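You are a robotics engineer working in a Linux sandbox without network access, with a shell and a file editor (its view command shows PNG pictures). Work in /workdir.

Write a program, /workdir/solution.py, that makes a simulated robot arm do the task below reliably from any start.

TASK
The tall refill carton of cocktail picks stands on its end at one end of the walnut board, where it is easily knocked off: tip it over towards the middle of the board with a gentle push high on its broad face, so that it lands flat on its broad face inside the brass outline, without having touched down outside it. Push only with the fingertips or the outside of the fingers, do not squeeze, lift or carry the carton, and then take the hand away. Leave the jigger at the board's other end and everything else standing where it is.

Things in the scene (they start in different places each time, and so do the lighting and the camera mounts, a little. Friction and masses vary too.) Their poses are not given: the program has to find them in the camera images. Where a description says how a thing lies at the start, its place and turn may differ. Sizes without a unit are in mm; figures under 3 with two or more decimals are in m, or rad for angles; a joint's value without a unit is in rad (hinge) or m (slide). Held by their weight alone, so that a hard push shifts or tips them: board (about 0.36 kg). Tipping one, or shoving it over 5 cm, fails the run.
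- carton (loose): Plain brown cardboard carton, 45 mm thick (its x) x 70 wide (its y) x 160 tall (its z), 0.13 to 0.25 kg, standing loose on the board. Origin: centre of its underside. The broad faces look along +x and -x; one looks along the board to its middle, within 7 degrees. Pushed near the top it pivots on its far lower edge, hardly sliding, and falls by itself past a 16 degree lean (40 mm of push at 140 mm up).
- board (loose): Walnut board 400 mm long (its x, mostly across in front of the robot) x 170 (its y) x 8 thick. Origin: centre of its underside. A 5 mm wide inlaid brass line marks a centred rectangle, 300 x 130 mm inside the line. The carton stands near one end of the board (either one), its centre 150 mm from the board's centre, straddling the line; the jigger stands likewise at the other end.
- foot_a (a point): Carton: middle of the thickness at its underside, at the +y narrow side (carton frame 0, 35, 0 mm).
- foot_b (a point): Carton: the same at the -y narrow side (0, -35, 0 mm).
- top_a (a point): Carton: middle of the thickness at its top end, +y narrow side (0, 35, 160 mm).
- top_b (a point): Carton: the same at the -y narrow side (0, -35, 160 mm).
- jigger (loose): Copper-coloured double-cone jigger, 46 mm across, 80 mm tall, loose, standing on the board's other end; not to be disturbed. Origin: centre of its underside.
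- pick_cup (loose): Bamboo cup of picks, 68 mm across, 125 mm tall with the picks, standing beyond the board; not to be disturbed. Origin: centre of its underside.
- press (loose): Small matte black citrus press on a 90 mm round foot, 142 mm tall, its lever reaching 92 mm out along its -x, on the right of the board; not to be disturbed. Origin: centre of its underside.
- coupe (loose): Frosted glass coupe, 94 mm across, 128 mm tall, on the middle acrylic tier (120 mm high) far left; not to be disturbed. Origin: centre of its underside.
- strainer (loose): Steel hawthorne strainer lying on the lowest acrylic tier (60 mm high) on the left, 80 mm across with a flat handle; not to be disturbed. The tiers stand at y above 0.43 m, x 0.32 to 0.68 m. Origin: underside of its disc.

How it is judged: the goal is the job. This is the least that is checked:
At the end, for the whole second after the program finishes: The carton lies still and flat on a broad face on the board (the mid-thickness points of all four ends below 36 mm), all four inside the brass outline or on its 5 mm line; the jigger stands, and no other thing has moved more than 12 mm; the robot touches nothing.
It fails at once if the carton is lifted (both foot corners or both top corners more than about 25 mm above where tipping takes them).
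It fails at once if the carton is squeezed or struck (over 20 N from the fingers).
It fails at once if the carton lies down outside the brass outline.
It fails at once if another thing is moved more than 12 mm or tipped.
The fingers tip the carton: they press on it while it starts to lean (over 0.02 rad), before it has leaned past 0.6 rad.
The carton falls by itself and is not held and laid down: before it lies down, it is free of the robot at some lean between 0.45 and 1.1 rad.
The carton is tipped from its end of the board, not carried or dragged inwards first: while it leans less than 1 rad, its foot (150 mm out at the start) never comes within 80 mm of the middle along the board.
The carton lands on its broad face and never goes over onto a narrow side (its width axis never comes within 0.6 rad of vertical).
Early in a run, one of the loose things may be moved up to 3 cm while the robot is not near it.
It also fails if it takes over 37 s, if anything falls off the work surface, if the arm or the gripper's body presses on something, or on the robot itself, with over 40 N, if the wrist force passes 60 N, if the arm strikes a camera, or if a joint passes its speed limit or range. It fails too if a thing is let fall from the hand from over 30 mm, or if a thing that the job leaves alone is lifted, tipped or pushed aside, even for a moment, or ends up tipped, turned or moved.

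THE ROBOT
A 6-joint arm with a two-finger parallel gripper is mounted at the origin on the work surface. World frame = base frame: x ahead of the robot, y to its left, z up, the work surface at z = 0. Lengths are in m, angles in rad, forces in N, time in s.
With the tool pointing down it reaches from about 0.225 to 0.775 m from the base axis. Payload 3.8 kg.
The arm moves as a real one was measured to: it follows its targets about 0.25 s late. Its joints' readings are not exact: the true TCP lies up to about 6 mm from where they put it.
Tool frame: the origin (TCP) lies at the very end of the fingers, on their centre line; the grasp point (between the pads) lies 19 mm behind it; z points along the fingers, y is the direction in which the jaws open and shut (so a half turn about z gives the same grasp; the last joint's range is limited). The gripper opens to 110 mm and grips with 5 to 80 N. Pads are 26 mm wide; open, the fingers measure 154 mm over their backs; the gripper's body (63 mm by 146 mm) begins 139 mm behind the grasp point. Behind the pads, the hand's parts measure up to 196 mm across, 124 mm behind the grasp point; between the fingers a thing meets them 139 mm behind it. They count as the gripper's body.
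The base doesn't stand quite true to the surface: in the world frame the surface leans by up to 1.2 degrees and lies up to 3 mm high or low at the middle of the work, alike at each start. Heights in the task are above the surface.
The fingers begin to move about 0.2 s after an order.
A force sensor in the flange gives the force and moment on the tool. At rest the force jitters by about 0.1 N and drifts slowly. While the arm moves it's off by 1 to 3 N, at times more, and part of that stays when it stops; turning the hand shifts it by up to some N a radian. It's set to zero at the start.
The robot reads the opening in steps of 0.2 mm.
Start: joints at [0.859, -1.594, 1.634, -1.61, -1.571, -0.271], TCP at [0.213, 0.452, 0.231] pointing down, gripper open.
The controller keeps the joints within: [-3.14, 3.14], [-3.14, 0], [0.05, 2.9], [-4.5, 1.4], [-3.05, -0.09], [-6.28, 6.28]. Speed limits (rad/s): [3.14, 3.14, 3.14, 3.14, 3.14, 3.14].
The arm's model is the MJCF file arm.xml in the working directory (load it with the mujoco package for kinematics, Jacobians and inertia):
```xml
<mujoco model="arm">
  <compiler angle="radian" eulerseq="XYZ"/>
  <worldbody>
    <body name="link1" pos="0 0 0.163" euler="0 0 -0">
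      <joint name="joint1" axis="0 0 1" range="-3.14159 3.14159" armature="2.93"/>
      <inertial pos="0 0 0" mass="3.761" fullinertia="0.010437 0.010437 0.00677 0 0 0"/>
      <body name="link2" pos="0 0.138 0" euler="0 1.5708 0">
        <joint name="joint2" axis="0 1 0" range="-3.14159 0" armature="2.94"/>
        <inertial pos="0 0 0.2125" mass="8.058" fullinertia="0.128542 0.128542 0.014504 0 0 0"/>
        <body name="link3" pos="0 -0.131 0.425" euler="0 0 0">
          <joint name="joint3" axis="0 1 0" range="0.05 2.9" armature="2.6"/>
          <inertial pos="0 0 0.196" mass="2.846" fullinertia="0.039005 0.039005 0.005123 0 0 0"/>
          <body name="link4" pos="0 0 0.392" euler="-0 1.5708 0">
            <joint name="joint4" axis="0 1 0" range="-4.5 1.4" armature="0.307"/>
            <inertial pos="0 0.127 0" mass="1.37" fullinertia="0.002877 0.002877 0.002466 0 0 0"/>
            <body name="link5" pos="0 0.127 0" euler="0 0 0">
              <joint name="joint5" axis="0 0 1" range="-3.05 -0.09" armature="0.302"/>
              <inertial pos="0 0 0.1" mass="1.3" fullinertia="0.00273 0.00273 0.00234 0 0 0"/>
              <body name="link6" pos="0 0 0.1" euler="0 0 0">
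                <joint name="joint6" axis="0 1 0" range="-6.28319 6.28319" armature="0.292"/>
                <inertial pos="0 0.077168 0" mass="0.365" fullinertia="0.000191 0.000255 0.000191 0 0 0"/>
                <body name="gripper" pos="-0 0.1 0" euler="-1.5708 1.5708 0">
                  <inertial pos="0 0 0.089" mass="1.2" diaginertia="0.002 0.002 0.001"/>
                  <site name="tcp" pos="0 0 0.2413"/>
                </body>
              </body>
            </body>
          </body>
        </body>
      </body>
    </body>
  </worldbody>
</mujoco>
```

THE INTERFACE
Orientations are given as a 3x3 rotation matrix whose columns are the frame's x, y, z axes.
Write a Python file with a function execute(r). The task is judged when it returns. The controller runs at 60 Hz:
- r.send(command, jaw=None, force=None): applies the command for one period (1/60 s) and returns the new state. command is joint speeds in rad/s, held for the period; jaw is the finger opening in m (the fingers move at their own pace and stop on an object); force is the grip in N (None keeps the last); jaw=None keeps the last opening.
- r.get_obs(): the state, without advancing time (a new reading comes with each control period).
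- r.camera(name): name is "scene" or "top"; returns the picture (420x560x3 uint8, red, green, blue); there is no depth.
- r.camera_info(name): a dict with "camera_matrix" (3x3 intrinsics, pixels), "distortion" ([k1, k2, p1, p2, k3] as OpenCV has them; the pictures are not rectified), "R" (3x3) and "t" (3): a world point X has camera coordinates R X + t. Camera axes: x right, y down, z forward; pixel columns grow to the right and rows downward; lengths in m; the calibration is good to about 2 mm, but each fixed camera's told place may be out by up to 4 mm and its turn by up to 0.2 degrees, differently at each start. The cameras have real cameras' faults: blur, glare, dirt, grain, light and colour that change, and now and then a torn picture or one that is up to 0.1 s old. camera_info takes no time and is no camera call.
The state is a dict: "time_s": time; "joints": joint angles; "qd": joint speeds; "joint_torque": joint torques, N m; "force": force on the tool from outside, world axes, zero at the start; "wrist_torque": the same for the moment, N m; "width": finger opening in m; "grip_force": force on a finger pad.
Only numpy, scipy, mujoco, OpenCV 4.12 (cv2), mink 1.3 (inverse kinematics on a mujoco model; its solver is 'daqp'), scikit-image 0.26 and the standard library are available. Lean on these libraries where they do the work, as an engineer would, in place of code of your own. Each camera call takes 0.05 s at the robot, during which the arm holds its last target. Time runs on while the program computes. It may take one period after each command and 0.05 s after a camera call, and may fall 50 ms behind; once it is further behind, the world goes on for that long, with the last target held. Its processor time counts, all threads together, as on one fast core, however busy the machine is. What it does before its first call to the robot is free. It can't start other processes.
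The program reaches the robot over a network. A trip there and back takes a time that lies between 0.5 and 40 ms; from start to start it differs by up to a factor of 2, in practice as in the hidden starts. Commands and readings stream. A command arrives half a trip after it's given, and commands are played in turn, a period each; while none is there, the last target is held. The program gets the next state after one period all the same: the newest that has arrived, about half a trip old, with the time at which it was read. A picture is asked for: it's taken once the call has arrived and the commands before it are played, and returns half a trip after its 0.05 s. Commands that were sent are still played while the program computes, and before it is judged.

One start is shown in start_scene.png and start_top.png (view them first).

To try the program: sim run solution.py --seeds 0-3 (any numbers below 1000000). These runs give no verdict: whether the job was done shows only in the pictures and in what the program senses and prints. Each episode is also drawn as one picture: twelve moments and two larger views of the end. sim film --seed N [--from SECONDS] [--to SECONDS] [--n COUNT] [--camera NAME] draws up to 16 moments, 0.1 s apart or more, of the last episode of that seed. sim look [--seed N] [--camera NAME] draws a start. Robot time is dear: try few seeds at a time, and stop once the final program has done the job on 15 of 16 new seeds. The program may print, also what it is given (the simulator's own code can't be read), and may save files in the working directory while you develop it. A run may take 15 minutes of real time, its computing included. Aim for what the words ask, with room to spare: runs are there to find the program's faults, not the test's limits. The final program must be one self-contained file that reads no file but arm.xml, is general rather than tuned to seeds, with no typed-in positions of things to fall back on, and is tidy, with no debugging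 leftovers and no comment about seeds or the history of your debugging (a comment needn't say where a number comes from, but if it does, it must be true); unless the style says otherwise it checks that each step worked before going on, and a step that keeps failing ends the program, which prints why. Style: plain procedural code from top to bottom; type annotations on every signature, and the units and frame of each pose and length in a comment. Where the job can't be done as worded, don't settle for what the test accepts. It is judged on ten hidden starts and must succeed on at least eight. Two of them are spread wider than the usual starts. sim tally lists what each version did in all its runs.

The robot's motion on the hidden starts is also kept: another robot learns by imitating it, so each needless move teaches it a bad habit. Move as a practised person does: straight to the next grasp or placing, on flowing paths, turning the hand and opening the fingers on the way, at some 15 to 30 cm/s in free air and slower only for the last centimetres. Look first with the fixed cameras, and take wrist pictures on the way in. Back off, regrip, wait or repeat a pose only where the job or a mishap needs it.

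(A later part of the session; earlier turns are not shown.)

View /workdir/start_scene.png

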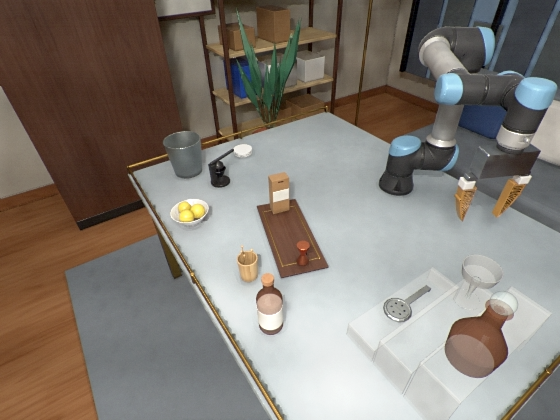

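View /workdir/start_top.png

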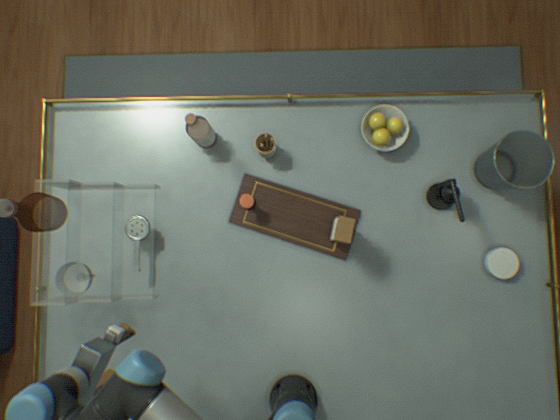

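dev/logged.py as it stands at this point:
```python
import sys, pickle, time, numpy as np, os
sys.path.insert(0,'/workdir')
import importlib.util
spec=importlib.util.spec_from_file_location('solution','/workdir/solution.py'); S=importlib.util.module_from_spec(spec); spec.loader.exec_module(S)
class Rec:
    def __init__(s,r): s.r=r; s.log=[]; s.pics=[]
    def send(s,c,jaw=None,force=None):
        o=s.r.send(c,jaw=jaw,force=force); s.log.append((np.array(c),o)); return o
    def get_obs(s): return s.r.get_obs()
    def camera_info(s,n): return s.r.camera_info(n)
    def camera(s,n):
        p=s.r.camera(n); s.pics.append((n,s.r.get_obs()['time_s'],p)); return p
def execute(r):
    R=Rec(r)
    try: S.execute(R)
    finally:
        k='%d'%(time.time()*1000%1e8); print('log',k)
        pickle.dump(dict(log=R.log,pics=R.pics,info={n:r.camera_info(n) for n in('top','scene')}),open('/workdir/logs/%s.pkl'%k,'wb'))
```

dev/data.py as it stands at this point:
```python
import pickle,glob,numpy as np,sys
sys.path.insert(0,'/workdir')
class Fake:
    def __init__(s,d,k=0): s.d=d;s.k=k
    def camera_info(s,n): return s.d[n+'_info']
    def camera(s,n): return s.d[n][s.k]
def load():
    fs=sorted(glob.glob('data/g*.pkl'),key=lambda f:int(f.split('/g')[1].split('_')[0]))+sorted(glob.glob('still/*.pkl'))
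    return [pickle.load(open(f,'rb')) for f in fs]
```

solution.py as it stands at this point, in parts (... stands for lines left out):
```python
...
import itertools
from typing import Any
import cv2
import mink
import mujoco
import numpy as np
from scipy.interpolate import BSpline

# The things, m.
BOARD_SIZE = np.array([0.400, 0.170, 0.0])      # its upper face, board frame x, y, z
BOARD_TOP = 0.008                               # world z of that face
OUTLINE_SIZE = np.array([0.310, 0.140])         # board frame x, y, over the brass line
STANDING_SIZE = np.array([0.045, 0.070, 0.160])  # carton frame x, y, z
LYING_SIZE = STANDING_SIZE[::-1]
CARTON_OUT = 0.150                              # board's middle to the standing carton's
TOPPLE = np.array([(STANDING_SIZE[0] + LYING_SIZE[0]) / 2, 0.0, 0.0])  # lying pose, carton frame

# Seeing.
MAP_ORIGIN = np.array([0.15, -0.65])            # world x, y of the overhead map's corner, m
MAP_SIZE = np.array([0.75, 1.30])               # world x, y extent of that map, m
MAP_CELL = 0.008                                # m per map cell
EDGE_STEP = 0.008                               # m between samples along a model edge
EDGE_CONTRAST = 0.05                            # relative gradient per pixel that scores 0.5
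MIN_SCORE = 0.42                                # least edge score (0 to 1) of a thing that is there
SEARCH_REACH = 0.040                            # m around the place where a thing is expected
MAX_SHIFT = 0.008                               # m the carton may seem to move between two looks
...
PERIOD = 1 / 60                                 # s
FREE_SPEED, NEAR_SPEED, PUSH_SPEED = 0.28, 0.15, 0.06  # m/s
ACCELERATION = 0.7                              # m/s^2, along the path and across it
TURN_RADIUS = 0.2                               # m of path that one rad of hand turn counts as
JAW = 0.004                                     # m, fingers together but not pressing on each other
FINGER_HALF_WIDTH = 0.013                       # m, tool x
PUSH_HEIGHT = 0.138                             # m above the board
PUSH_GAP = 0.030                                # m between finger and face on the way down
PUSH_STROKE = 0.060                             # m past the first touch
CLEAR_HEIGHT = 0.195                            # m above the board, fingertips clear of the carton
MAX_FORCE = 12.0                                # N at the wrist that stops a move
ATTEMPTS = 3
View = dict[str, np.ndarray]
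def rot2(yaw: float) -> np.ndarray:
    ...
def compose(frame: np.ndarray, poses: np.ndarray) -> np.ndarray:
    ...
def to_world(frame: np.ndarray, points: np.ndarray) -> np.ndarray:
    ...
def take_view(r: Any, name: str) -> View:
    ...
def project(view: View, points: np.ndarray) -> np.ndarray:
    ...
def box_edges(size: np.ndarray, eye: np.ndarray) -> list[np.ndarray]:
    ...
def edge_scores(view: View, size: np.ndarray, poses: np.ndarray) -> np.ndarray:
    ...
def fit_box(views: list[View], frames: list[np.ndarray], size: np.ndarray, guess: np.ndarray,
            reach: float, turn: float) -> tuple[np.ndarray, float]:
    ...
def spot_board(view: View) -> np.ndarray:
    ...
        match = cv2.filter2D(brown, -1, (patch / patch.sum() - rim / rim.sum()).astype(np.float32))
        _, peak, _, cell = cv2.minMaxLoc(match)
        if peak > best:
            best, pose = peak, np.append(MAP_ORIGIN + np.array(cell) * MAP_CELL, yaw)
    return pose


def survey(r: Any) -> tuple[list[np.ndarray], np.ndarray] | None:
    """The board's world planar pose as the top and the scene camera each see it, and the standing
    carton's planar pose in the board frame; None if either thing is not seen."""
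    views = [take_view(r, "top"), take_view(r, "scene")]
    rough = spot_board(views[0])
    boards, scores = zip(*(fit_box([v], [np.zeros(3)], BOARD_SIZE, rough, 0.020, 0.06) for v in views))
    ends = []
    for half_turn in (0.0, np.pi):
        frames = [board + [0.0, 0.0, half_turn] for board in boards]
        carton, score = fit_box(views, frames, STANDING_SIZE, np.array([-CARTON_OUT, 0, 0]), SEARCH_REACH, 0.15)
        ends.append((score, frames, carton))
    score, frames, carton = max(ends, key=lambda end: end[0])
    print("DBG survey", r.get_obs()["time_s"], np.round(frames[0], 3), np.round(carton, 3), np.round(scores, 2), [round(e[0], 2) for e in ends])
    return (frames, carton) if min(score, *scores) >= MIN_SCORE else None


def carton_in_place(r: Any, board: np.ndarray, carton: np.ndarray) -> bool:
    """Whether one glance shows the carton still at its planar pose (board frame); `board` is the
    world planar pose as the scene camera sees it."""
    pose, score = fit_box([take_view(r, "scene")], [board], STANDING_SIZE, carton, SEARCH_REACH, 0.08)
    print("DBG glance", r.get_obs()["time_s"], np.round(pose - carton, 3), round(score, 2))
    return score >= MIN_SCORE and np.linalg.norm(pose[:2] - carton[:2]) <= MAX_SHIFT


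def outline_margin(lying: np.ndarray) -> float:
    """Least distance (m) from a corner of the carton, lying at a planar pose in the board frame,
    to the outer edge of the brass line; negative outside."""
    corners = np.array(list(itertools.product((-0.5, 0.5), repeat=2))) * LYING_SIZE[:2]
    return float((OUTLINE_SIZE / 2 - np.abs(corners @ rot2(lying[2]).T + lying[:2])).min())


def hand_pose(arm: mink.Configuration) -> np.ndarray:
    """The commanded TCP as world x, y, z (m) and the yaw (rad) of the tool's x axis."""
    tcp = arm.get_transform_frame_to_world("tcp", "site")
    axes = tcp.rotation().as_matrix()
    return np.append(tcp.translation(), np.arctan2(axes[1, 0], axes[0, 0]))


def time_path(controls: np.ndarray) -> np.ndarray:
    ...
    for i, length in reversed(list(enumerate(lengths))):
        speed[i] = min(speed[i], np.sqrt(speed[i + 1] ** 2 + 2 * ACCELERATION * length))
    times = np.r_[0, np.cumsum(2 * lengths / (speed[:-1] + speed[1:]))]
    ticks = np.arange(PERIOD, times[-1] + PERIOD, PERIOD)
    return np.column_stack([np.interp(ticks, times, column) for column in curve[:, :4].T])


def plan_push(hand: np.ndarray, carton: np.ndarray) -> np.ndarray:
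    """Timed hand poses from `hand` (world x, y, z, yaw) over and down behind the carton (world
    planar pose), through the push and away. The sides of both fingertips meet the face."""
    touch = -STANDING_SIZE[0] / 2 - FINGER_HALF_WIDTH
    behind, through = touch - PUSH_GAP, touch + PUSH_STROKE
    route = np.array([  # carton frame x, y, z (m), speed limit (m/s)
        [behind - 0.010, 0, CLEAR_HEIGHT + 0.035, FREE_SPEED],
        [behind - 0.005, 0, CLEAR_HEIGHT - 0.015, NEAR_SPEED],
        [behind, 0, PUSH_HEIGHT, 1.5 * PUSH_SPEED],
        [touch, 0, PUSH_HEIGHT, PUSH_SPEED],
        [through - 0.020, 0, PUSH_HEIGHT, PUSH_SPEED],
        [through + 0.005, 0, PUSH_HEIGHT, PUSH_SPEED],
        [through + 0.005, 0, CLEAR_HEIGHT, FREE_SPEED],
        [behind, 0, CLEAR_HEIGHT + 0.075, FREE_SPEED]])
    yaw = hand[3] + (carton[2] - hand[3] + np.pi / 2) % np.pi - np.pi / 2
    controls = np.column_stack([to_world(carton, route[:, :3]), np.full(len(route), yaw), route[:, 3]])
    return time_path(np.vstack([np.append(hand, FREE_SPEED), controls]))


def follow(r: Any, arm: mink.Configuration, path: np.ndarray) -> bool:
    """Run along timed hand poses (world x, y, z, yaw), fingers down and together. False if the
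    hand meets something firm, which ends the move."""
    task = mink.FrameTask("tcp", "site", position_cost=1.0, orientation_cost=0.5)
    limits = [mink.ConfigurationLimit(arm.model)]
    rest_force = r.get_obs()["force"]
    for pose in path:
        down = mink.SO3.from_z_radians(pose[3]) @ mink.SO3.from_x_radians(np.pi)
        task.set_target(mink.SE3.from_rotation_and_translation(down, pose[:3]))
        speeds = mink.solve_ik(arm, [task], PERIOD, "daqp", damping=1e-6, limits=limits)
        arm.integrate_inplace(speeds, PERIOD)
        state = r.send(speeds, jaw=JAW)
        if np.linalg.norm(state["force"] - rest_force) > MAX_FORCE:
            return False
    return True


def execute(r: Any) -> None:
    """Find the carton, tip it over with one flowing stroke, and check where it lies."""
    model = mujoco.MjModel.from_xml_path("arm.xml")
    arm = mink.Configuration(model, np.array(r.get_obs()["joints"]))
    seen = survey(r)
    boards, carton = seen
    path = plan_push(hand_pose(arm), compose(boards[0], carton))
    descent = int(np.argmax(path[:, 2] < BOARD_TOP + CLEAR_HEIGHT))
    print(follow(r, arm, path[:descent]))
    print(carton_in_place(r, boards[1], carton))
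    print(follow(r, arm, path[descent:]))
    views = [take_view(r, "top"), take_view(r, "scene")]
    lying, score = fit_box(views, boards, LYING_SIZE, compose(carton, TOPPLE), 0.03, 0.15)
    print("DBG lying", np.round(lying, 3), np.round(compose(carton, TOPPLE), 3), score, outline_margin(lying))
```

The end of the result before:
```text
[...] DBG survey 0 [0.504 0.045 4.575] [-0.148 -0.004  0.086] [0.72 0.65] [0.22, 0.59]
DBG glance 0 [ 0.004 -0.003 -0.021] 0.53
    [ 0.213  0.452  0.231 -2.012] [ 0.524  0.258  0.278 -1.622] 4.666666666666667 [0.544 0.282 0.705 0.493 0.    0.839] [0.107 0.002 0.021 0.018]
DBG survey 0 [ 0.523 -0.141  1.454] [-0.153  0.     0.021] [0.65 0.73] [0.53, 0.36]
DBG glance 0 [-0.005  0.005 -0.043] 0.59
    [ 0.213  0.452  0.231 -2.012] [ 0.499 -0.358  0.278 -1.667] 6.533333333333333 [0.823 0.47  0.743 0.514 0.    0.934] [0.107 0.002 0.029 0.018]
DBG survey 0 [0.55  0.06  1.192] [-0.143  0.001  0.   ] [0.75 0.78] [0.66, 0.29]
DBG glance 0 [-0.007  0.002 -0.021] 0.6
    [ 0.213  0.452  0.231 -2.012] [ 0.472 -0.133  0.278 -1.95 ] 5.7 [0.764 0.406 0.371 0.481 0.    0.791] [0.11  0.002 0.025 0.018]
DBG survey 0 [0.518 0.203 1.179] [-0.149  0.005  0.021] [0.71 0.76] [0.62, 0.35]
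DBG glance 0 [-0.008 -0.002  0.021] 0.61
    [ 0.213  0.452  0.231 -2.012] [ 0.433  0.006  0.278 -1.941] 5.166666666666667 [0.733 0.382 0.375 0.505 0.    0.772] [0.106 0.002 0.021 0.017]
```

```bash
cd /workdir; sim run dev/logged.py --seeds 12-13
```

```text
seed 12: ran (6.67 s, 0.14 s of it while the program computed)
  peaks (forces smoothed over 0.04 s; joint_speed as a share of its limit): {'wrist_N': 1.05, 'joint_speed': 0.34}
  printed:
    DBG survey 0.2417 [0.551 0.188 4.421] [-0.155 -0.005 -0.107] [0.68 0.66] [0.32, 0.55]
    True
    DBG glance 2.2917 [ 0.002  0.    -0.021] 0.56
    True
    True
    DBG lying [-0.051 -0.014 -0.088] [-0.053 -0.016 -0.107] 0.5973505973815918 0.014113276895685978
    log 13294467
seed 13: ran (6.35 s, 0.17 s of it while the program computed)
  peaks (forces smoothed over 0.04 s; joint_speed as a share of its limit): {'wrist_N': 1.06, 'joint_speed': 0.25}
  printed:
    DBG survey 0.275 [0.442 0.102 4.496] [-0.155 -0.007 -0.171] [0.67 0.71] [0.27, 0.52]
    True
    DBG glance 1.9667 [ 0.005 -0.004  0.   ] 0.6
    True
    True
    DBG lying [-0.05  -0.02  -0.125] [-0.054 -0.024 -0.171] 0.5873427987098694 0.004847104213086248
    log 13294275
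seed 12 drawn, picture: /workdir/pics/film_22_12.png
seed 13 drawn, picture: /workdir/pics/film_22_13.png
2 run
```

View /workdir/pics/film_22_13.png

```bash
cd /workdir; sim film --seed 13 --from 2.4 --to 4.4 --n 16; sim film --seed 13 --camera side; python -c "import matplotlib; print(1)"; cat > dev/trace.py <<'E'
import pickle,sys,numpy as np,mujoco
np.set_printoptions(precision=3,suppress=True,linewidth=160)
m=mujoco.MjModel.from_xml_path('arm.xml');D=mujoco.MjData(m)
def fk(q): D.qpos[:]=q; mujoco.mj_kinematics(m,D); return D.site_xpos[0].copy()
L=pickle.load(open(sys.argv[1],'rb'))['log']
q=L[0][1]['joints'].copy(); pp=None
for i,(c,o) in enumerate(L):
    q=q+c/60
    if i%6==0:
        p=fk(o['joints']); v=np.linalg.norm(fk(o['joints']+o['qd']*.01)-p)*100
        print('%.2f'%o['time_s'],fk(q),p,'v %.3f'%v,o['force'].round(2),o['width'])
E
python dev/trace.py logs/13294275.pkl
```

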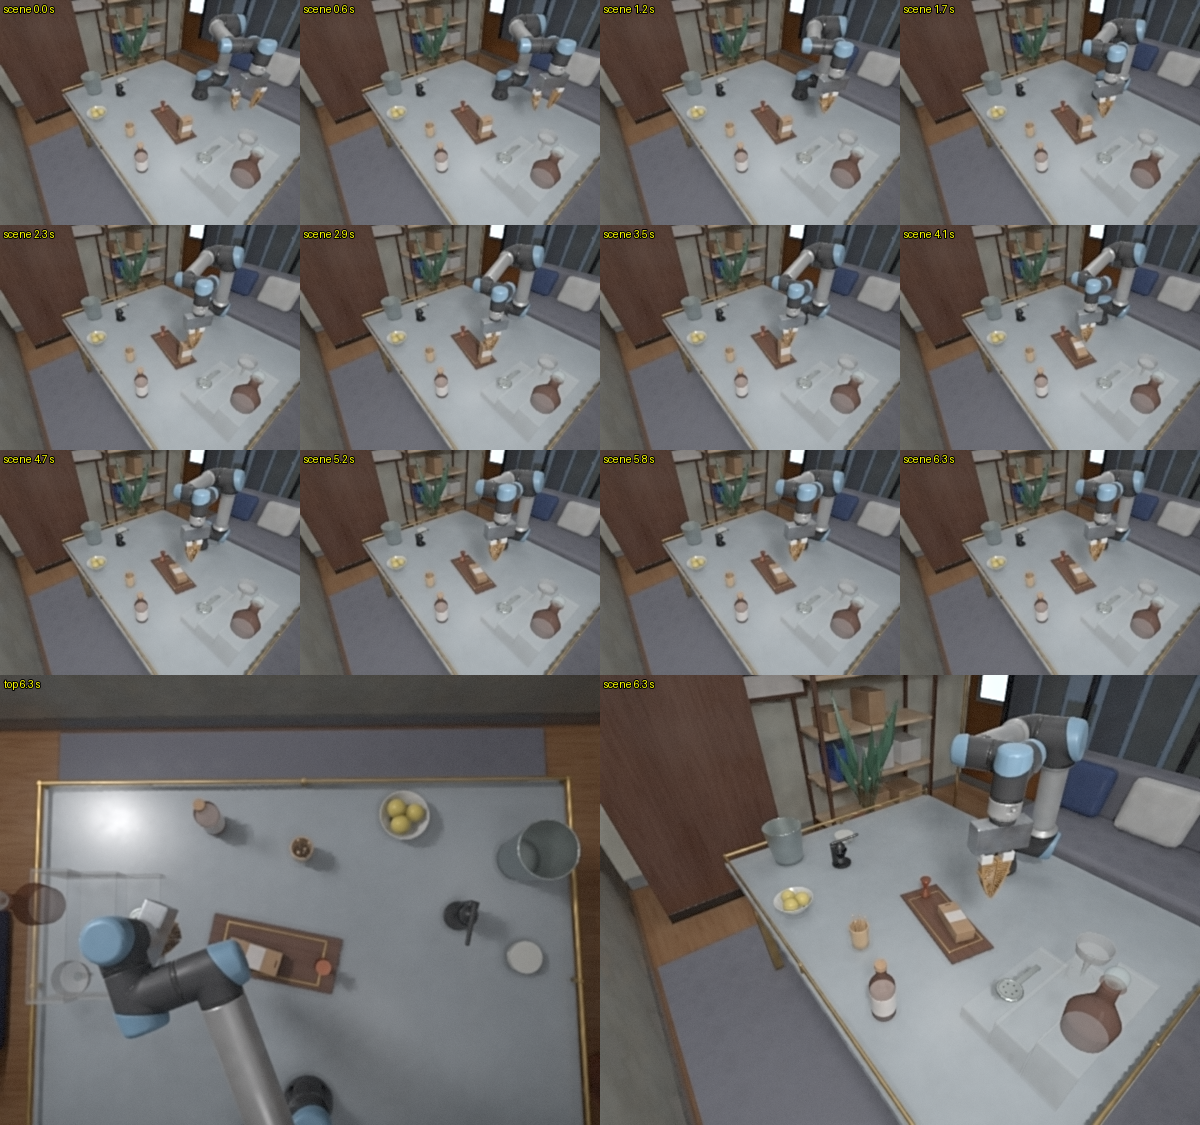

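```text
picture: /workdir/pics/part_0_13.png
0.29 [0.214 0.452 0.231] [0.213 0.452 0.231] v 0.001 [-0.17 -0.03  0.1 ] 0.1104
0.39 [0.219 0.45  0.231] [0.213 0.452 0.231] v 0.002 [-0.09  0.1   0.1 ] 0.1104
0.49 [0.228 0.445 0.231] [0.214 0.452 0.231] v 0.019 [-0.26  0.58  0.07] 0.1104
0.59 [0.245 0.438 0.232] [0.217 0.45  0.231] v 0.052 [-0.81  0.43 -0.13] 0.0936
0.69 [0.269 0.427 0.232] [0.224 0.447 0.231] v 0.106 [-0.55  0.43 -0.47] 0.054720000000000005
0.79 [0.294 0.416 0.232] [0.237 0.442 0.232] v 0.168 [0.37 0.33 0.71] 0.015600000000000001
0.89 [0.319 0.404 0.233] [0.255 0.434 0.232] v 0.220 [-0.85 -0.32 -0.1 ] 0.00552
0.99 [0.344 0.393 0.233] [0.277 0.425 0.232] v 0.250 [ 0.94 -0.    1.66] 0.00408
1.09 [0.369 0.382 0.232] [0.3   0.414 0.232] v 0.264 [ 0.37 -0.72  0.25] 0.00408
1.19 [0.394 0.371 0.232] [0.325 0.403 0.233] v 0.271 [0.16 0.28 0.37] 0.00408
1.29 [0.418 0.359 0.23 ] [0.349 0.392 0.232] v 0.271 [-1.03 -0.01 -0.93] 0.00408
1.39 [0.442 0.349 0.229] [0.374 0.381 0.232] v 0.270 [-0.1   2.9  -1.23] 0.00408
1.49 [0.465 0.338 0.226] [0.399 0.37  0.231] v 0.268 [ 0.66  0.23 -0.17] 0.00408
1.59 [0.483 0.33  0.222] [0.423 0.359 0.23 ] v 0.262 [0.8  1.21 0.57] 0.00408
1.69 [0.493 0.324 0.218] [0.446 0.348 0.228] v 0.241 [ 2.28 -1.53  0.18] 0.00408
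1.79 [0.496 0.322 0.212] [0.465 0.339 0.225] v 0.197 [ 0.73 -0.77  0.01] 0.00408
1.98 [0.496 0.321 0.202] [0.488 0.327 0.216] v 0.094 [ 1.38 -1.72  0.02] 0.00408
2.08 [0.495 0.32  0.187] [0.492 0.324 0.211] v 0.058 [ 1.39 -0.59  0.52] 0.00408
2.18 [0.494 0.318 0.173] [0.494 0.323 0.205] v 0.084 [ 0.67 -0.07  0.76] 0.00408
2.28 [0.494 0.317 0.161] [0.495 0.321 0.195] v 0.115 [ 0.66 -0.83  0.77] 0.00408
2.38 [0.492 0.313 0.152] [0.495 0.32  0.183] v 0.121 [0.19 0.05 0.35] 0.00408
2.48 [0.49  0.306 0.147] [0.494 0.318 0.171] v 0.116 [1.28 0.75 0.83] 0.00408
2.58 [0.487 0.299 0.146] [0.493 0.315 0.161] v 0.100 [0.11 1.07 0.86] 0.00408
2.68 [0.484 0.293 0.146] [0.491 0.31  0.154] v 0.081 [0.67 0.32 0.13] 0.00408
2.78 [0.482 0.287 0.146] [0.489 0.304 0.15 ] v 0.071 [0.71 0.43 0.38] 0.00408
2.88 [0.479 0.281 0.146] [0.486 0.298 0.148] v 0.068 [0.27 0.18 0.17] 0.00408
2.98 [0.477 0.275 0.146] [0.484 0.292 0.147] v 0.066 [ 1.    0.84 -0.27] 0.00408
3.08 [0.475 0.27  0.146] [0.481 0.286 0.146] v 0.057 [ 0.91  0.26 -0.11] 0.00408
3.18 [0.472 0.264 0.146] [0.479 0.28  0.146] v 0.063 [0.74 0.61 0.47] 0.00408
3.28 [0.47  0.259 0.146] [0.477 0.274 0.146] v 0.060 [0.34 0.19 1.09] 0.00408
3.38 [0.468 0.253 0.146] [0.474 0.269 0.146] v 0.061 [0.68 0.27 0.24] 0.00408
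3.48 [0.466 0.248 0.146] [0.472 0.263 0.146] v 0.061 [-0.19  1.43  0.7 ] 0.00408
3.58 [0.463 0.242 0.146] [0.47  0.258 0.146] v 0.060 [ 1.53  0.57 -0.25] 0.00408
3.68 [0.461 0.237 0.146] [0.467 0.252 0.146] v 0.060 [ 0.81  0.23 -0.06] 0.00408
3.78 [0.459 0.232 0.151] [0.465 0.247 0.146] v 0.060 [1.07 0.79 0.41] 0.00408
3.88 [0.458 0.229 0.159] [0.463 0.241 0.147] v 0.059 [ 0.23  0.13 -0.7 ] 0.00408
3.98 [0.457 0.228 0.172] [0.461 0.236 0.149] v 0.064 [ 0.96 -0.59  0.52] 0.00408
4.08 [0.458 0.23  0.186] [0.459 0.232 0.155] v 0.086 [ 0.04 -0.53 -1.12] 0.00408
4.18 [0.462 0.24  0.203] [0.458 0.23  0.165] v 0.104 [ 0.52  0.56 -1.24] 0.00408
4.28 [0.469 0.255 0.221] [0.459 0.231 0.177] v 0.136 [-0.36 -1.34 -0.98] 0.00408
4.38 [0.476 0.273 0.24 ] [0.462 0.237 0.191] v 0.184 [ 0.14 -0.83 -0.79] 0.00408
4.48 [0.483 0.291 0.256] [0.466 0.247 0.208] v 0.221 [-0.2  -1.61 -0.26] 0.00408
4.58 [0.489 0.304 0.268] [0.472 0.262 0.225] v 0.241 [-0.31 -1.43  1.19] 0.00408
4.68 [0.492 0.312 0.275] [0.479 0.277 0.242] v 0.226 [0.57 0.37 0.29] 0.00408
4.78 [0.493 0.315 0.278] [0.485 0.291 0.256] v 0.182 [-0.28  0.15  0.84] 0.00408
refused: cameras: scene, top
Traceback (most recent call last):
  File "<string>", line 1, in <module>
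    import matplotlib; print(1)
    ^^^^^^^^^^^^^^^^^
ModuleNotFoundError: No module named 'matplotlib'
```

View /workdir/pics/part_0_13.png

```bash
cd /workdir; python - <<'E'
import pickle,cv2,numpy as np
rows=[]
for f in ('13294467','13294275'):
    P=pickle.load(open(f'logs/{f}.pkl','rb'))['pics']
    rows.append(np.hstack([cv2.resize((p[140:320,250:430] if n=='scene' else p[140:320,120:300])[...,::-1],None,fx=3.3,fy=3.3,interpolation=cv2.INTER_CUBIC) for n,t,p in P[2:]]))
cv2.imwrite('pics/z.png',np.vstack(rows))
E
```

View /workdir/pics/z.png

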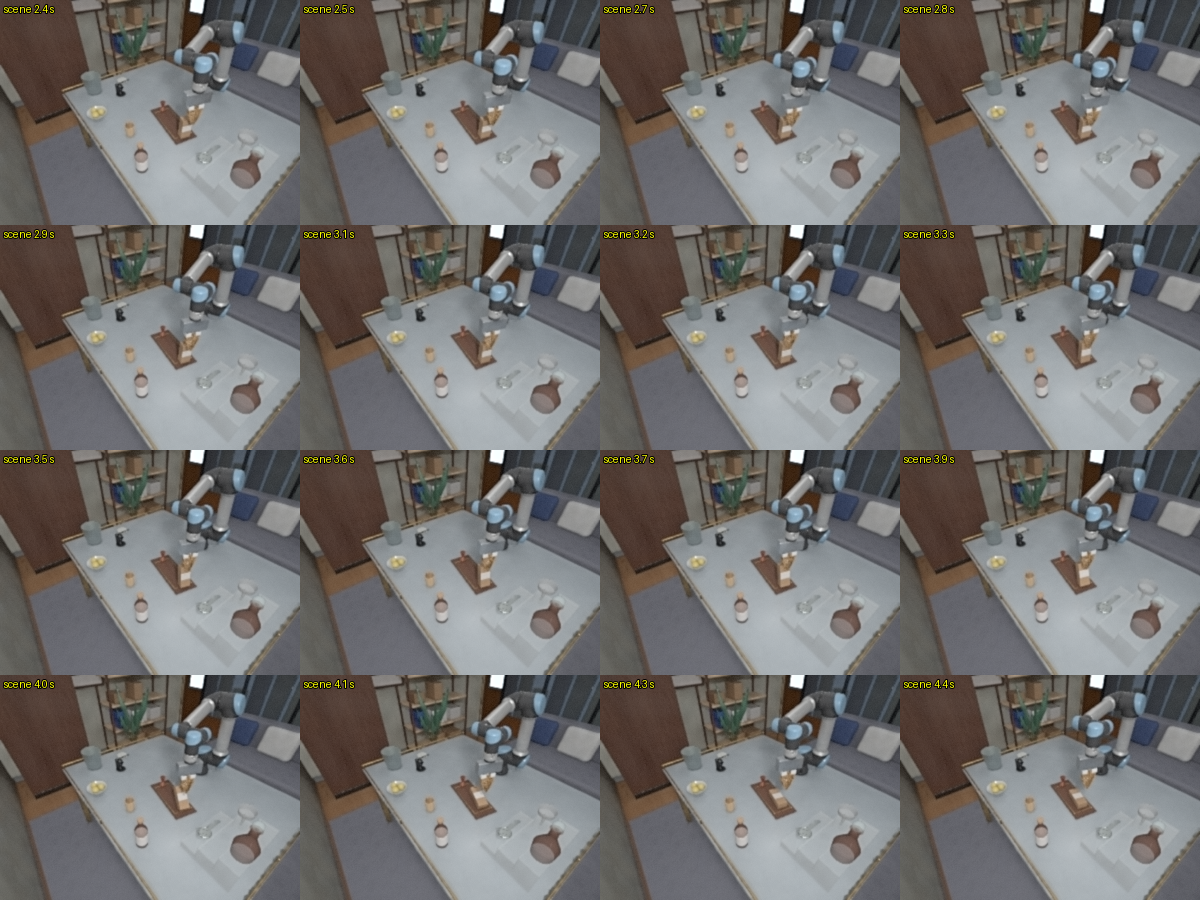

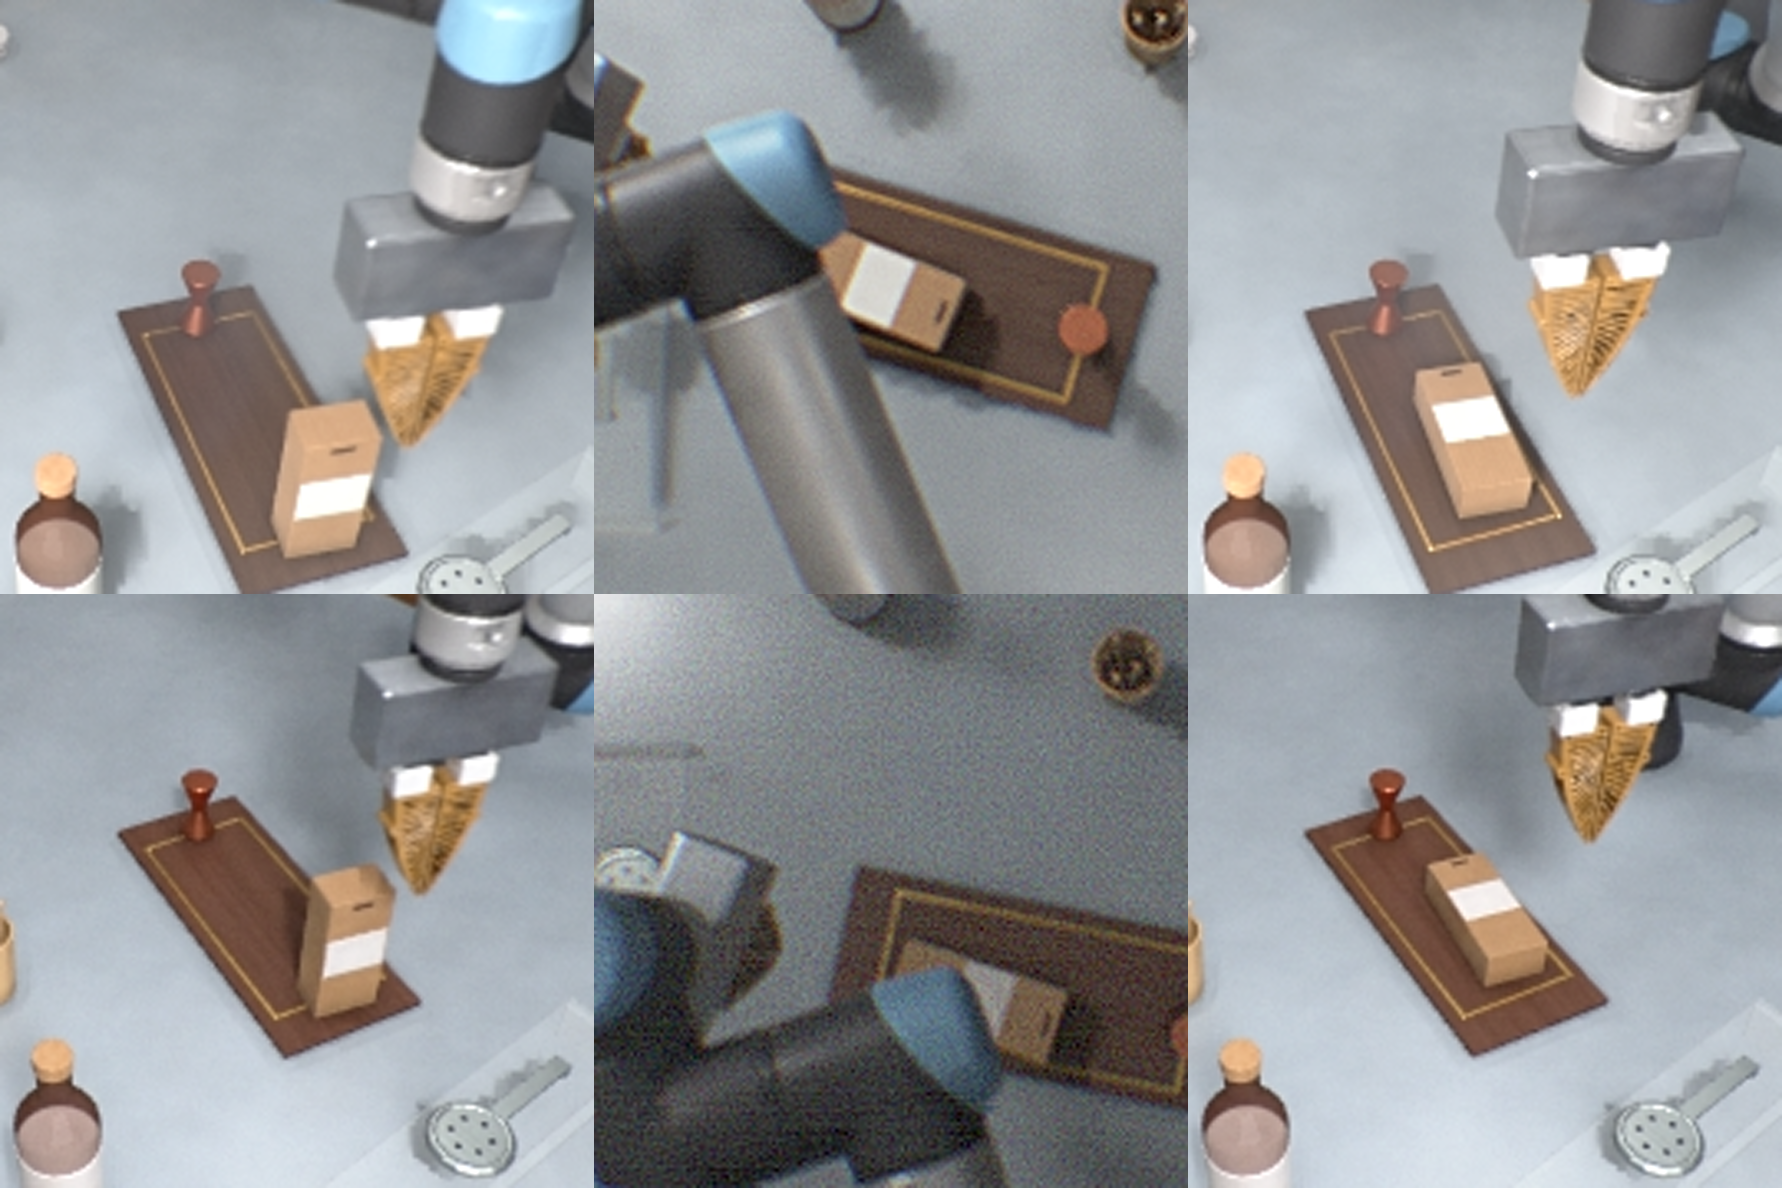

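```bash
cd /workdir; cat > dev/t4.py <<'E'
from data import *
import solution as S, cv2, io, contextlib
from scipy.spatial.transform import Rotation as Ro
np.set_printoptions(precision=4,suppress=True,linewidth=200)
V=[]
for d in load():
    with contextlib.redirect_stdout(io.StringIO()): b,c=S.survey(Fake(d))
    V.append(([S.take_view(Fake(d),n) for n in ('top','scene')],b,c))
def tilt(v,a,b,z):
    R=Ro.from_rotvec([a,b,0]).as_matrix(); c=np.array([.53,0,0]); T=np.eye(4);T[:3,:3]=R;T[:3,3]=c-R@c+[0,0,z]
    return dict(v,projection=v['projection']@T)
def run(a,b,z,grow,show=False):
    out=[]
    for vs,bs,c in V:
        row=[]
        for v,b0 in zip(vs,bs):
            v=tilt(v,a,b,z); B,_=S.fit_box([v],[np.zeros(3)],S.BOARD_SIZE,b0,.008,.02)
            p,s=S.fit_box([v],[B],S.STANDING_SIZE+grow,c,.008,.08); row+=[*p,s,*B]
        out.append(row)
    o=np.array(out); sg=np.sign(np.sin(o[:,6]))
    print((a,b,z,grow),'score',o[:,[3,10]].mean(0),'rms diff',np.sqrt(((o[:,:3]-o[:,7:10])**2).mean(0)),'x signed',((o[:,[0,7]]+.15)*sg[:,None]).mean(0),'x rms',(o[:,[0,7]]+.15).std(0),'board diff',(o[:,11:]-o[:,4:7]).mean(0))
    if show: print(o[:,[0,1,2,7,8,9]])
run(0,0,0,0,1)
for a in (-.02,-.01):
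  for b in(-.01,0): run(a,b,0,0)
for g in ([0,0,.002],[0,0,.004],[.002,.002,0],[.002,.002,.002]): run(-.018,-.007,-.002,np.array(g))
run(-.018,-.007,-.002,0,1)
E
python dev/t4.py
```

```text
Traceback (most recent call last):
  File "/workdir/dev/t4.py", line 7, in <module>
    with contextlib.redirect_stdout(io.StringIO()): b,c=S.survey(Fake(d))
                                                        ~~~~~~~~^^^^^^^^^
  File "/workdir/solution.py", line 180, in survey
    print("DBG survey", r.get_obs()["time_s"], np.round(frames[0], 3), np.round(carton, 3), np.round(scores, 2), [round(e[0], 2) for e in ends])
                        ^^^^^^^^^
AttributeError: 'Fake' object has no attribute 'get_obs'
```

```bash
cd /workdir; sed -i 's/    def camera_info(s,n)/    def get_obs(s): return dict(time_s=0,force=np.zeros(3))\n&/' dev/data.py; python dev/t4.py
```

```text
(0, 0, 0, 0) score [0.6198 0.593 ] rms diff [0.006  0.0036 0.0455] x signed [ 0.0033 -0.0024] x rms [0.0046 0.0041] board diff [ 0.0041  0.0065 -0.0086]
[[-0.152  -0.008   0.0857 -0.149  -0.007   0.0214]
 [-0.151   0.009  -0.0214 -0.147   0.      0.    ]
 [-0.152  -0.001  -0.1286 -0.145  -0.005  -0.15  ]
 [-0.151  -0.001  -0.0643 -0.158   0.     -0.1071]
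 [-0.156   0.004  -0.0857 -0.153   0.     -0.0643]
 [-0.156  -0.001  -0.1071 -0.151  -0.004  -0.2143]
 [-0.143   0.004  -0.0214 -0.151   0.004  -0.0214]
 [-0.142  -0.001  -0.0643 -0.15    0.007  -0.0643]
 [-0.156  -0.001   0.0429 -0.151  -0.002   0.1071]
 [-0.145   0.003   0.1071 -0.151   0.007   0.1071]
 [-0.151  -0.007   0.0643 -0.146  -0.008   0.0643]
 [-0.15    0.006  -0.0643 -0.159   0.007  -0.1286]
 [-0.147   0.      0.0429 -0.15    0.002   0.    ]
 [-0.147  -0.003   0.0214 -0.153  -0.003  -0.0429]
 [-0.155  -0.005  -0.0857 -0.153  -0.005  -0.1071]
 [-0.157  -0.009  -0.0857 -0.15   -0.011  -0.1286]
 [-0.148  -0.004   0.0857 -0.144  -0.007   0.0857]
 [-0.153   0.      0.0214 -0.158   0.005  -0.0214]
 [-0.143   0.002   0.0429 -0.15    0.003  -0.0214]
 [-0.148   0.006   0.0429 -0.157   0.003   0.0429]]
(-0.02, -0.01, 0, 0) score [0.6197 0.5979] rms diff [0.0043 0.0037 0.0404] x signed [ 0.0016 -0.0019] x rms [0.004  0.0039] board diff [0.0039 0.0049 0.0054]
(-0.02, 0, 0, 0) score [0.6167 0.6004] rms diff [0.0045 0.0034 0.0457] x signed [ 0.0015 -0.0025] x rms [0.0042 0.0042] board diff [0.0038 0.0051 0.0043]
(-0.01, -0.01, 0, 0) score [0.6224 0.5951] rms diff [0.0054 0.0036 0.0371] x signed [ 0.0024 -0.0024] x rms [0.004  0.0041] board diff [ 0.004   0.006  -0.0008]
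(-0.01, 0, 0, 0) score [0.619  0.5963] rms diff [0.0049 0.0032 0.038 ] x signed [ 0.002  -0.0025] x rms [0.0038 0.0041] board diff [ 0.0037  0.0056 -0.0021]
(-0.018, -0.007, -0.002, array([0.   , 0.   , 0.002])) score [0.618  0.5926] rms diff [0.0037 0.0029 0.0442] x signed [ 0.0015 -0.0014] x rms [0.0036 0.0035] board diff [0.0027 0.0035 0.0037]
(-0.018, -0.007, -0.002, array([0.   , 0.   , 0.004])) score [0.6155 0.583 ] rms diff [0.0034 0.0019 0.0472] x signed [ 0.0014 -0.0003] x rms [0.0038 0.0032] board diff [0.0027 0.0035 0.0037]
(-0.018, -0.007, -0.002, array([0.002, 0.002, 0.   ])) score [0.6105 0.5856] rms diff [0.0056 0.0041 0.0437] x signed [ 0.0019 -0.0032] x rms [0.0038 0.0047] board diff [0.0027 0.0035 0.0037]
(-0.018, -0.007, -0.002, array([0.002, 0.002, 0.002])) score [0.6071 0.5772] rms diff [0.0049 0.0034 0.0486] x signed [ 0.0018 -0.0022] x rms [0.0037 0.004 ] board diff [0.0027 0.0035 0.0037]
(-0.018, -0.007, -0.002, 0) score [0.6199 0.6001] rms diff [0.0047 0.0037 0.0374] x signed [ 0.0016 -0.0023] x rms [0.0036 0.0039] board diff [0.0027 0.0035 0.0037]
[[-0.15   -0.005   0.0643 -0.146  -0.005   0.0643]
 [-0.149   0.01   -0.0214 -0.146   0.001   0.    ]
 [-0.15   -0.001  -0.0857 -0.143  -0.004  -0.1286]
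 [-0.153  -0.002  -0.0857 -0.154   0.     -0.0857]
 [-0.154   0.006  -0.0643 -0.149   0.001  -0.0857]
 [-0.154  -0.001  -0.0214 -0.151  -0.003  -0.1286]
 [-0.143   0.003  -0.0429 -0.149   0.005  -0.0214]
 [-0.146  -0.001  -0.0643 -0.147   0.007  -0.0429]
 [-0.154   0.      0.1071 -0.146  -0.003   0.1071]
 [-0.147   0.002   0.0857 -0.149   0.006   0.1071]
 [-0.149  -0.006   0.0643 -0.145  -0.006   0.0214]
 [-0.15    0.004  -0.0857 -0.153   0.007  -0.0857]
 [-0.146  -0.001   0.0214 -0.146   0.003   0.    ]
 [-0.15   -0.007   0.0214 -0.151  -0.004  -0.0429]
 [-0.155  -0.003  -0.0857 -0.15   -0.004  -0.0857]
 [-0.156  -0.008  -0.0857 -0.146  -0.009  -0.1286]
 [-0.146  -0.003   0.1071 -0.141  -0.006   0.0643]
 [-0.153  -0.001   0.0214 -0.153   0.001   0.0429]
 [-0.145   0.      0.0429 -0.149   0.002   0.    ]
 [-0.152   0.004   0.0429 -0.158   0.005   0.0429]]
```

```bash
cd /workdir; python - <<'E'
s=open('solution.py').read()
head=s[:s.index('def survey(')]
head=head.replace('''CARTON_OUT = 0.150                              # board's middle to the standing carton's
''','''CARTON_OUT = 0.150                              # board's middle to the standing carton's
CARTON_SKEW = np.radians(7)                     # rad, most that it is turned on the board
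''')
a=head.index('MAX_SHIFT'); b=head.index('def rot2')
head=head[:a]+'''MAX_SHIFT = 0.006                               # m a resting thing may seem to move between looks
LOOKS = 3                                       # pictures tried before a thing counts as not seen

# Moving.
PERIOD = 1 / 60                                 # s
FREE_SPEED, NEAR_SPEED, PUSH_SPEED = 0.28, 0.15, 0.06  # m/s
ACCELERATION = 0.7                              # m/s^2, along the path and across it
TURN_RADIUS = 0.2                               # m of path that one rad of hand turn counts as
JAW = 0.004                                     # m, fingers together but not pressing on each other
FINGER_HALF_WIDTH = 0.013                       # m, tool x
APPROACH_GAP = 0.030                            # m between fingers and face on the way down
TIP_HEIGHT = 0.138                              # m above the board, of the push that tips
TIP_STROKE = 0.065                              # m past the first touch, well beyond the balance
SLIDE_HEIGHT = 0.055                            # m above the board, of a push that only slides
CLEAR_HEIGHT = 0.195                            # m above the board, fingertips clear of the carton
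MAX_FORCE = 12.0                                # N at the wrist that stops a move
ATTEMPTS = 4

View = dict[str, np.ndarray]
# Planar poses: "board" in the world, "scene_board" in the world as the scene camera sees it,
# "carton" in the board frame, and "scene_bias", that camera's error in the carton's pose.
Layout = dict[str, np.ndarray]


'''+head[b:]
hp=s[s.index('def hand_pose('):s.index('def plan_push(')]
fo=s[s.index('def follow('):s.index('def execute(')]
om=s[s.index('def outline_margin('):s.index('def hand_pose(')]
new=head+'''def survey(r: Any) -> Layout | None:
    """Find the board and the standing carton with both cameras; None if either is not seen."""
    for _ in range(LOOKS):
        views = [take_view(r, "top"), take_view(r, "scene")]
        rough = spot_board(views[0])
        boards, scores = zip(*(fit_box([v], [np.zeros(3)], BOARD_SIZE, rough, 0.024, 0.06) for v in views))
        ends = []
        for half_turn in (0.0, np.pi):
            frames = [board + [0.0, 0.0, half_turn] for board in boards]
            carton, score = fit_box(views, frames, STANDING_SIZE, np.array([-CARTON_OUT, 0.0, 0.0]),
                                    SEARCH_REACH, CARTON_SKEW)
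            ends.append((score, frames, carton))
        score, frames, carton = max(ends, key=lambda end: end[0])
        if min(score, *scores) >= MIN_SCORE:
            in_scene, _ = fit_box(views[1:], frames[1:], STANDING_SIZE, carton, 0.008, 0.08)
            return {"board": frames[0], "scene_board": frames[1], "carton": carton,
                    "scene_bias": in_scene - carton}
    return None


def look_again(r: Any, layout: Layout) -> Layout | None:
    """The layout brought up to date with the scene camera, whose view the arm leaves free; None
    if the board and the standing carton are not seen."""
    for _ in range(LOOKS):
        views = [take_view(r, "scene")]
        shift, board_score = fit_box(views, [layout["scene_board"]], BOARD_SIZE, np.zeros(3), SEARCH_REACH, 0.06)
        scene_board = compose(layout["scene_board"], shift)
        carton, score = fit_box(views, [scene_board], STANDING_SIZE, layout["carton"], SEARCH_REACH, CARTON_SKEW)
        if min(board_score, score) >= MIN_SCORE:
            return {**layout, "board": compose(layout["board"], shift), "scene_board": scene_board,
                    "carton": carton - layout["scene_bias"]}
    return None


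def has_moved(before: Layout, after: Layout) -> bool:
    """Whether the board, or the carton on it, has shifted between two looks."""
    return any(np.linalg.norm(after[k][:2] - before[k][:2]) > MAX_SHIFT for k in ("board", "carton"))


def find_lying(r: Any, layout: Layout) -> np.ndarray | None:
    """Planar pose (board frame) of the carton lying on its broad face; None if it is not seen so."""
    for _ in range(LOOKS):
        pose, score = fit_box([take_view(r, "scene")], [layout["scene_board"]], LYING_SIZE,
                              compose(layout["carton"], TOPPLE), SEARCH_REACH, 0.15)
        if score >= MIN_SCORE:
            return pose
    return None


def outline_margins(lying: np.ndarray) -> np.ndarray:
    """Least distances (m, board frame x and y) from the corners of the carton, lying at a planar
    pose in the board frame, to the outer edge of the brass line; negative outside."""
    corners = np.array(list(itertools.product((-0.5, 0.5), repeat=2))) * LYING_SIZE[:2]
    return (OUTLINE_SIZE / 2 - np.abs(corners @ rot2(lying[2]).T + lying[:2])).min(axis=0)


'''+hp+'''def plan_push(hand: np.ndarray, frame: np.ndarray, depth: float, height: float, stroke: float) -> np.ndarray:
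    """Timed hand poses from `hand` (world x, y, z, yaw) over and down behind a face, through a push
    with the sides of both fingertips, and away. The push runs along +x of `frame` (world planar
    pose), `height` m above the board and `stroke` m beyond the face, which lies at x = -`depth` m."""
    touch = -depth - FINGER_HALF_WIDTH
    behind, through = touch - APPROACH_GAP, touch + stroke
    route = np.array([  # x, y, z in `frame` (m), speed limit (m/s)
        [behind - 0.010, 0.0, CLEAR_HEIGHT + 0.045, FREE_SPEED],
        [behind - 0.005, 0.0, height + 0.040, NEAR_SPEED],
        [behind, 0.0, height, 1.5 * PUSH_SPEED],
        [touch, 0.0, height, PUSH_SPEED],
        [through, 0.0, height, PUSH_SPEED],
        [through, 0.0, height, PUSH_SPEED],
        [through - 0.030, 0.0, height + 0.025, FREE_SPEED],
        [behind, 0.0, CLEAR_HEIGHT + 0.075, FREE_SPEED]])
    yaw = hand[3] + (frame[2] - hand[3] + np.pi / 2) % np.pi - np.pi / 2
    controls = np.column_stack([to_world(frame, route[:, :3]), np.full(len(route), yaw), route[:, 3]])
    return time_path(np.vstack([np.append(hand, FREE_SPEED), controls]))


def plan_stroke(hand: np.ndarray, layout: Layout) -> tuple[np.ndarray, bool]:
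    """Timed hand poses from `hand` (world x, y, z, yaw) of the next stroke, and whether it tips.
    A carton knocked so far aside that it would land beside the outline is slid back first."""
    x, y, yaw = layout["carton"]
    carton = np.array([x, y, np.clip(yaw, -CARTON_SKEW, CARTON_SKEW)])
    if outline_margins(compose(carton, TOPPLE))[1] >= 0.0:
        frame = compose(layout["board"], carton)
        return plan_push(hand, frame, STANDING_SIZE[0] / 2, TIP_HEIGHT, TIP_STROKE), True
    print(f"The carton stands {1000 * abs(y):.0f} mm off the board's middle line: sliding it back.")
    frame = compose(layout["board"], np.array([x, y, -np.sign(y) * np.pi / 2]))
    return plan_push(hand, frame, STANDING_SIZE[1] / 2, SLIDE_HEIGHT, abs(y)), False


'''+fo+'''def lift_clear(r: Any, arm: mink.Configuration) -> bool:
    """Raise the hand straight up until it is above the carton; False if it is hindered."""
    start = np.append(hand_pose(arm), NEAR_SPEED)
    end = start + [0.0, 0.0, max(BOARD_TOP + CLEAR_HEIGHT - start[2], 0.0) + 0.030, 0.0, 0.0]
    return follow(r, arm, time_path(np.linspace(start, end, 3)))


def execute(r: Any) -> None:
    """Find the carton, tip it over with one flowing stroke, and check where it lies."""
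    model = mujoco.MjModel.from_xml_path("arm.xml")
    arm = mink.Configuration(model, np.array(r.get_obs()["joints"]))
    layout = survey(r)

    for _ in range(ATTEMPTS):
        if layout is None:
            print("Stopped: the carton is not seen standing on the board.")
            return
        path, tips = plan_stroke(hand_pose(arm), layout)
        descent = int(np.argmax(path[:, 2] < BOARD_TOP + CLEAR_HEIGHT))

        # Fly in, and glance at the carton before going down beside it, as it may have been moved.
        unhindered = follow(r, arm, path[:descent])
        if unhindered:
            planned, layout = layout, look_again(r, layout)
            if layout is None or has_moved(planned, layout):
                print("The carton is no longer where it was.")
                continue
            if r.get_obs()["width"] > 3 * JAW:
                print("Stopped: the fingers did not close.")
                return
            unhindered = follow(r, arm, path[descent:])
        if not unhindered:
            print("The hand met something firm.")
            if not lift_clear(r, arm):
                print("Stopped: the hand cannot get clear.")
                return

        lying = find_lying(r, layout) if tips else None
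        if lying is not None:
            margin = outline_margins(lying).min()
            print(f"{'Done' if margin >= 0 else 'Failed'}: the carton lies flat, {1000 * abs(margin):.0f} mm "
                  f"{'inside' if margin >= 0 else 'outside'} the outer edge of the brass line.")
            return
        layout = look_again(r, layout)
    print(f"Stopped: the carton is not seen lying flat after {ATTEMPTS} approaches.")
'''
open('solution.py','w').write(new)
E
cat > dev/t5.py <<'E'
from data import *
import solution as S, time
np.set_printoptions(precision=3,suppress=True,linewidth=200)
orig=S.fit_box; sc=[]
def fb(*a):
    p,s=orig(*a); sc.append(round(s,2)); return p,s
S.fit_box=fb
for d in load():
    n=len(d['top']); Ls=[S.survey(Fake(d,k)) for k in range(n)]
    C=np.array([S.compose(L['board'],L['carton']) for L in Ls])
    t=time.process_time(); G=[S.look_again(Fake(d,k),Ls[0]) for k in range(1,n)]; t=(time.process_time()-t)/(n-1)
    mv=max(max(np.linalg.norm(g[k][:2]-Ls[0][k][:2]) for k in('board','carton')) for g in G)
    sc.clear(); ly=S.find_lying(Fake(d),Ls[0])
    c=Ls[0]['carton'].copy(); c[2]=np.clip(c[2],-.122,.122)
    print(np.ptp(C,axis=0),'glance max move %.4f t %.3f'%(mv,t),'lying on standing',ly,sc[0],S.outline_margins(S.compose(c,S.TOPPLE)))
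E
OMP_NUM_THREADS=1 python dev/t5.py
```

```text
[0.001 0.001 0.021] glance max move 0.0020 t 0.058 lying on standing [-0.085 -0.033 -0.185] 0.56 [0.027 0.028]
[0.    0.001 0.004] glance max move 0.0010 t 0.051 lying on standing None 0.37 [0.028 0.028]
[0.001 0.    0.047] glance max move 0.0000 t 0.051 lying on standing [-0.074 -0.021 -0.161] 0.69 [0.024 0.017]
[0.    0.002 0.043] glance max move 0.0022 t 0.049 lying on standing [-0.014 -0.051 -0.058] 0.44 [0.022 0.019]
[0.002 0.002 0.021] glance max move 0.0036 t 0.051 lying on standing None 0.36 [0.019 0.026]
[0.    0.001 0.043] glance max move 0.0000 t 0.054 lying on standing [-0.086 -0.025 -0.258] 0.62 [0.018 0.011]
[0.    0.    0.018] glance max move 0.0014 t 0.047 lying on standing None 0.31 [0.032 0.031]
[0. 0. 0.] glance max move 0.0014 t 0.050 lying on standing None 0.32 [0.033 0.03 ]
[0.001 0.    0.021] glance max move 0.0000 t 0.052 lying on standing None 0.36 [0.02  0.022]
[0.001 0.    0.   ] glance max move 0.0014 t 0.049 lying on standing None 0.29 [0.028 0.017]
[0.001 0.001 0.021] glance max move 0.0014 t 0.050 lying on standing [-0.062  0.05  -0.024] 0.49 [0.024 0.023]
[0.    0.    0.021] glance max move 0.0022 t 0.054 lying on standing None 0.36 [0.023 0.026]
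[0.001 0.003 0.047] glance max move 0.0051 t 0.056 lying on standing None 0.38 [0.028 0.027]
[0.002 0.001 0.021] glance max move 0.0028 t 0.051 lying on standing [-0.069 -0.051  0.016] 0.46 [0.029 0.027]
[0.001 0.    0.021] glance max move 0.0014 t 0.060 lying on standing None 0.34 [0.019 0.011]
[0.002 0.002 0.086] glance max move 0.0010 t 0.057 lying on standing None 0.35 [0.018 0.006]
[0.002 0.001 0.021] glance max move 0.0014 t 0.056 lying on standing None 0.29 [0.026 0.024]
[0.001 0.    0.025] glance max move 0.0032 t 0.058 lying on standing None 0.3 [0.024 0.031]
[0.002 0.001 0.021] glance max move 0.0010 t 0.061 lying on standing None 0.36 [0.035 0.034]
[0.001 0.001 0.021] glance max move 0.0014 t 0.065 lying on standing None 0.31 [0.028 0.026]
```

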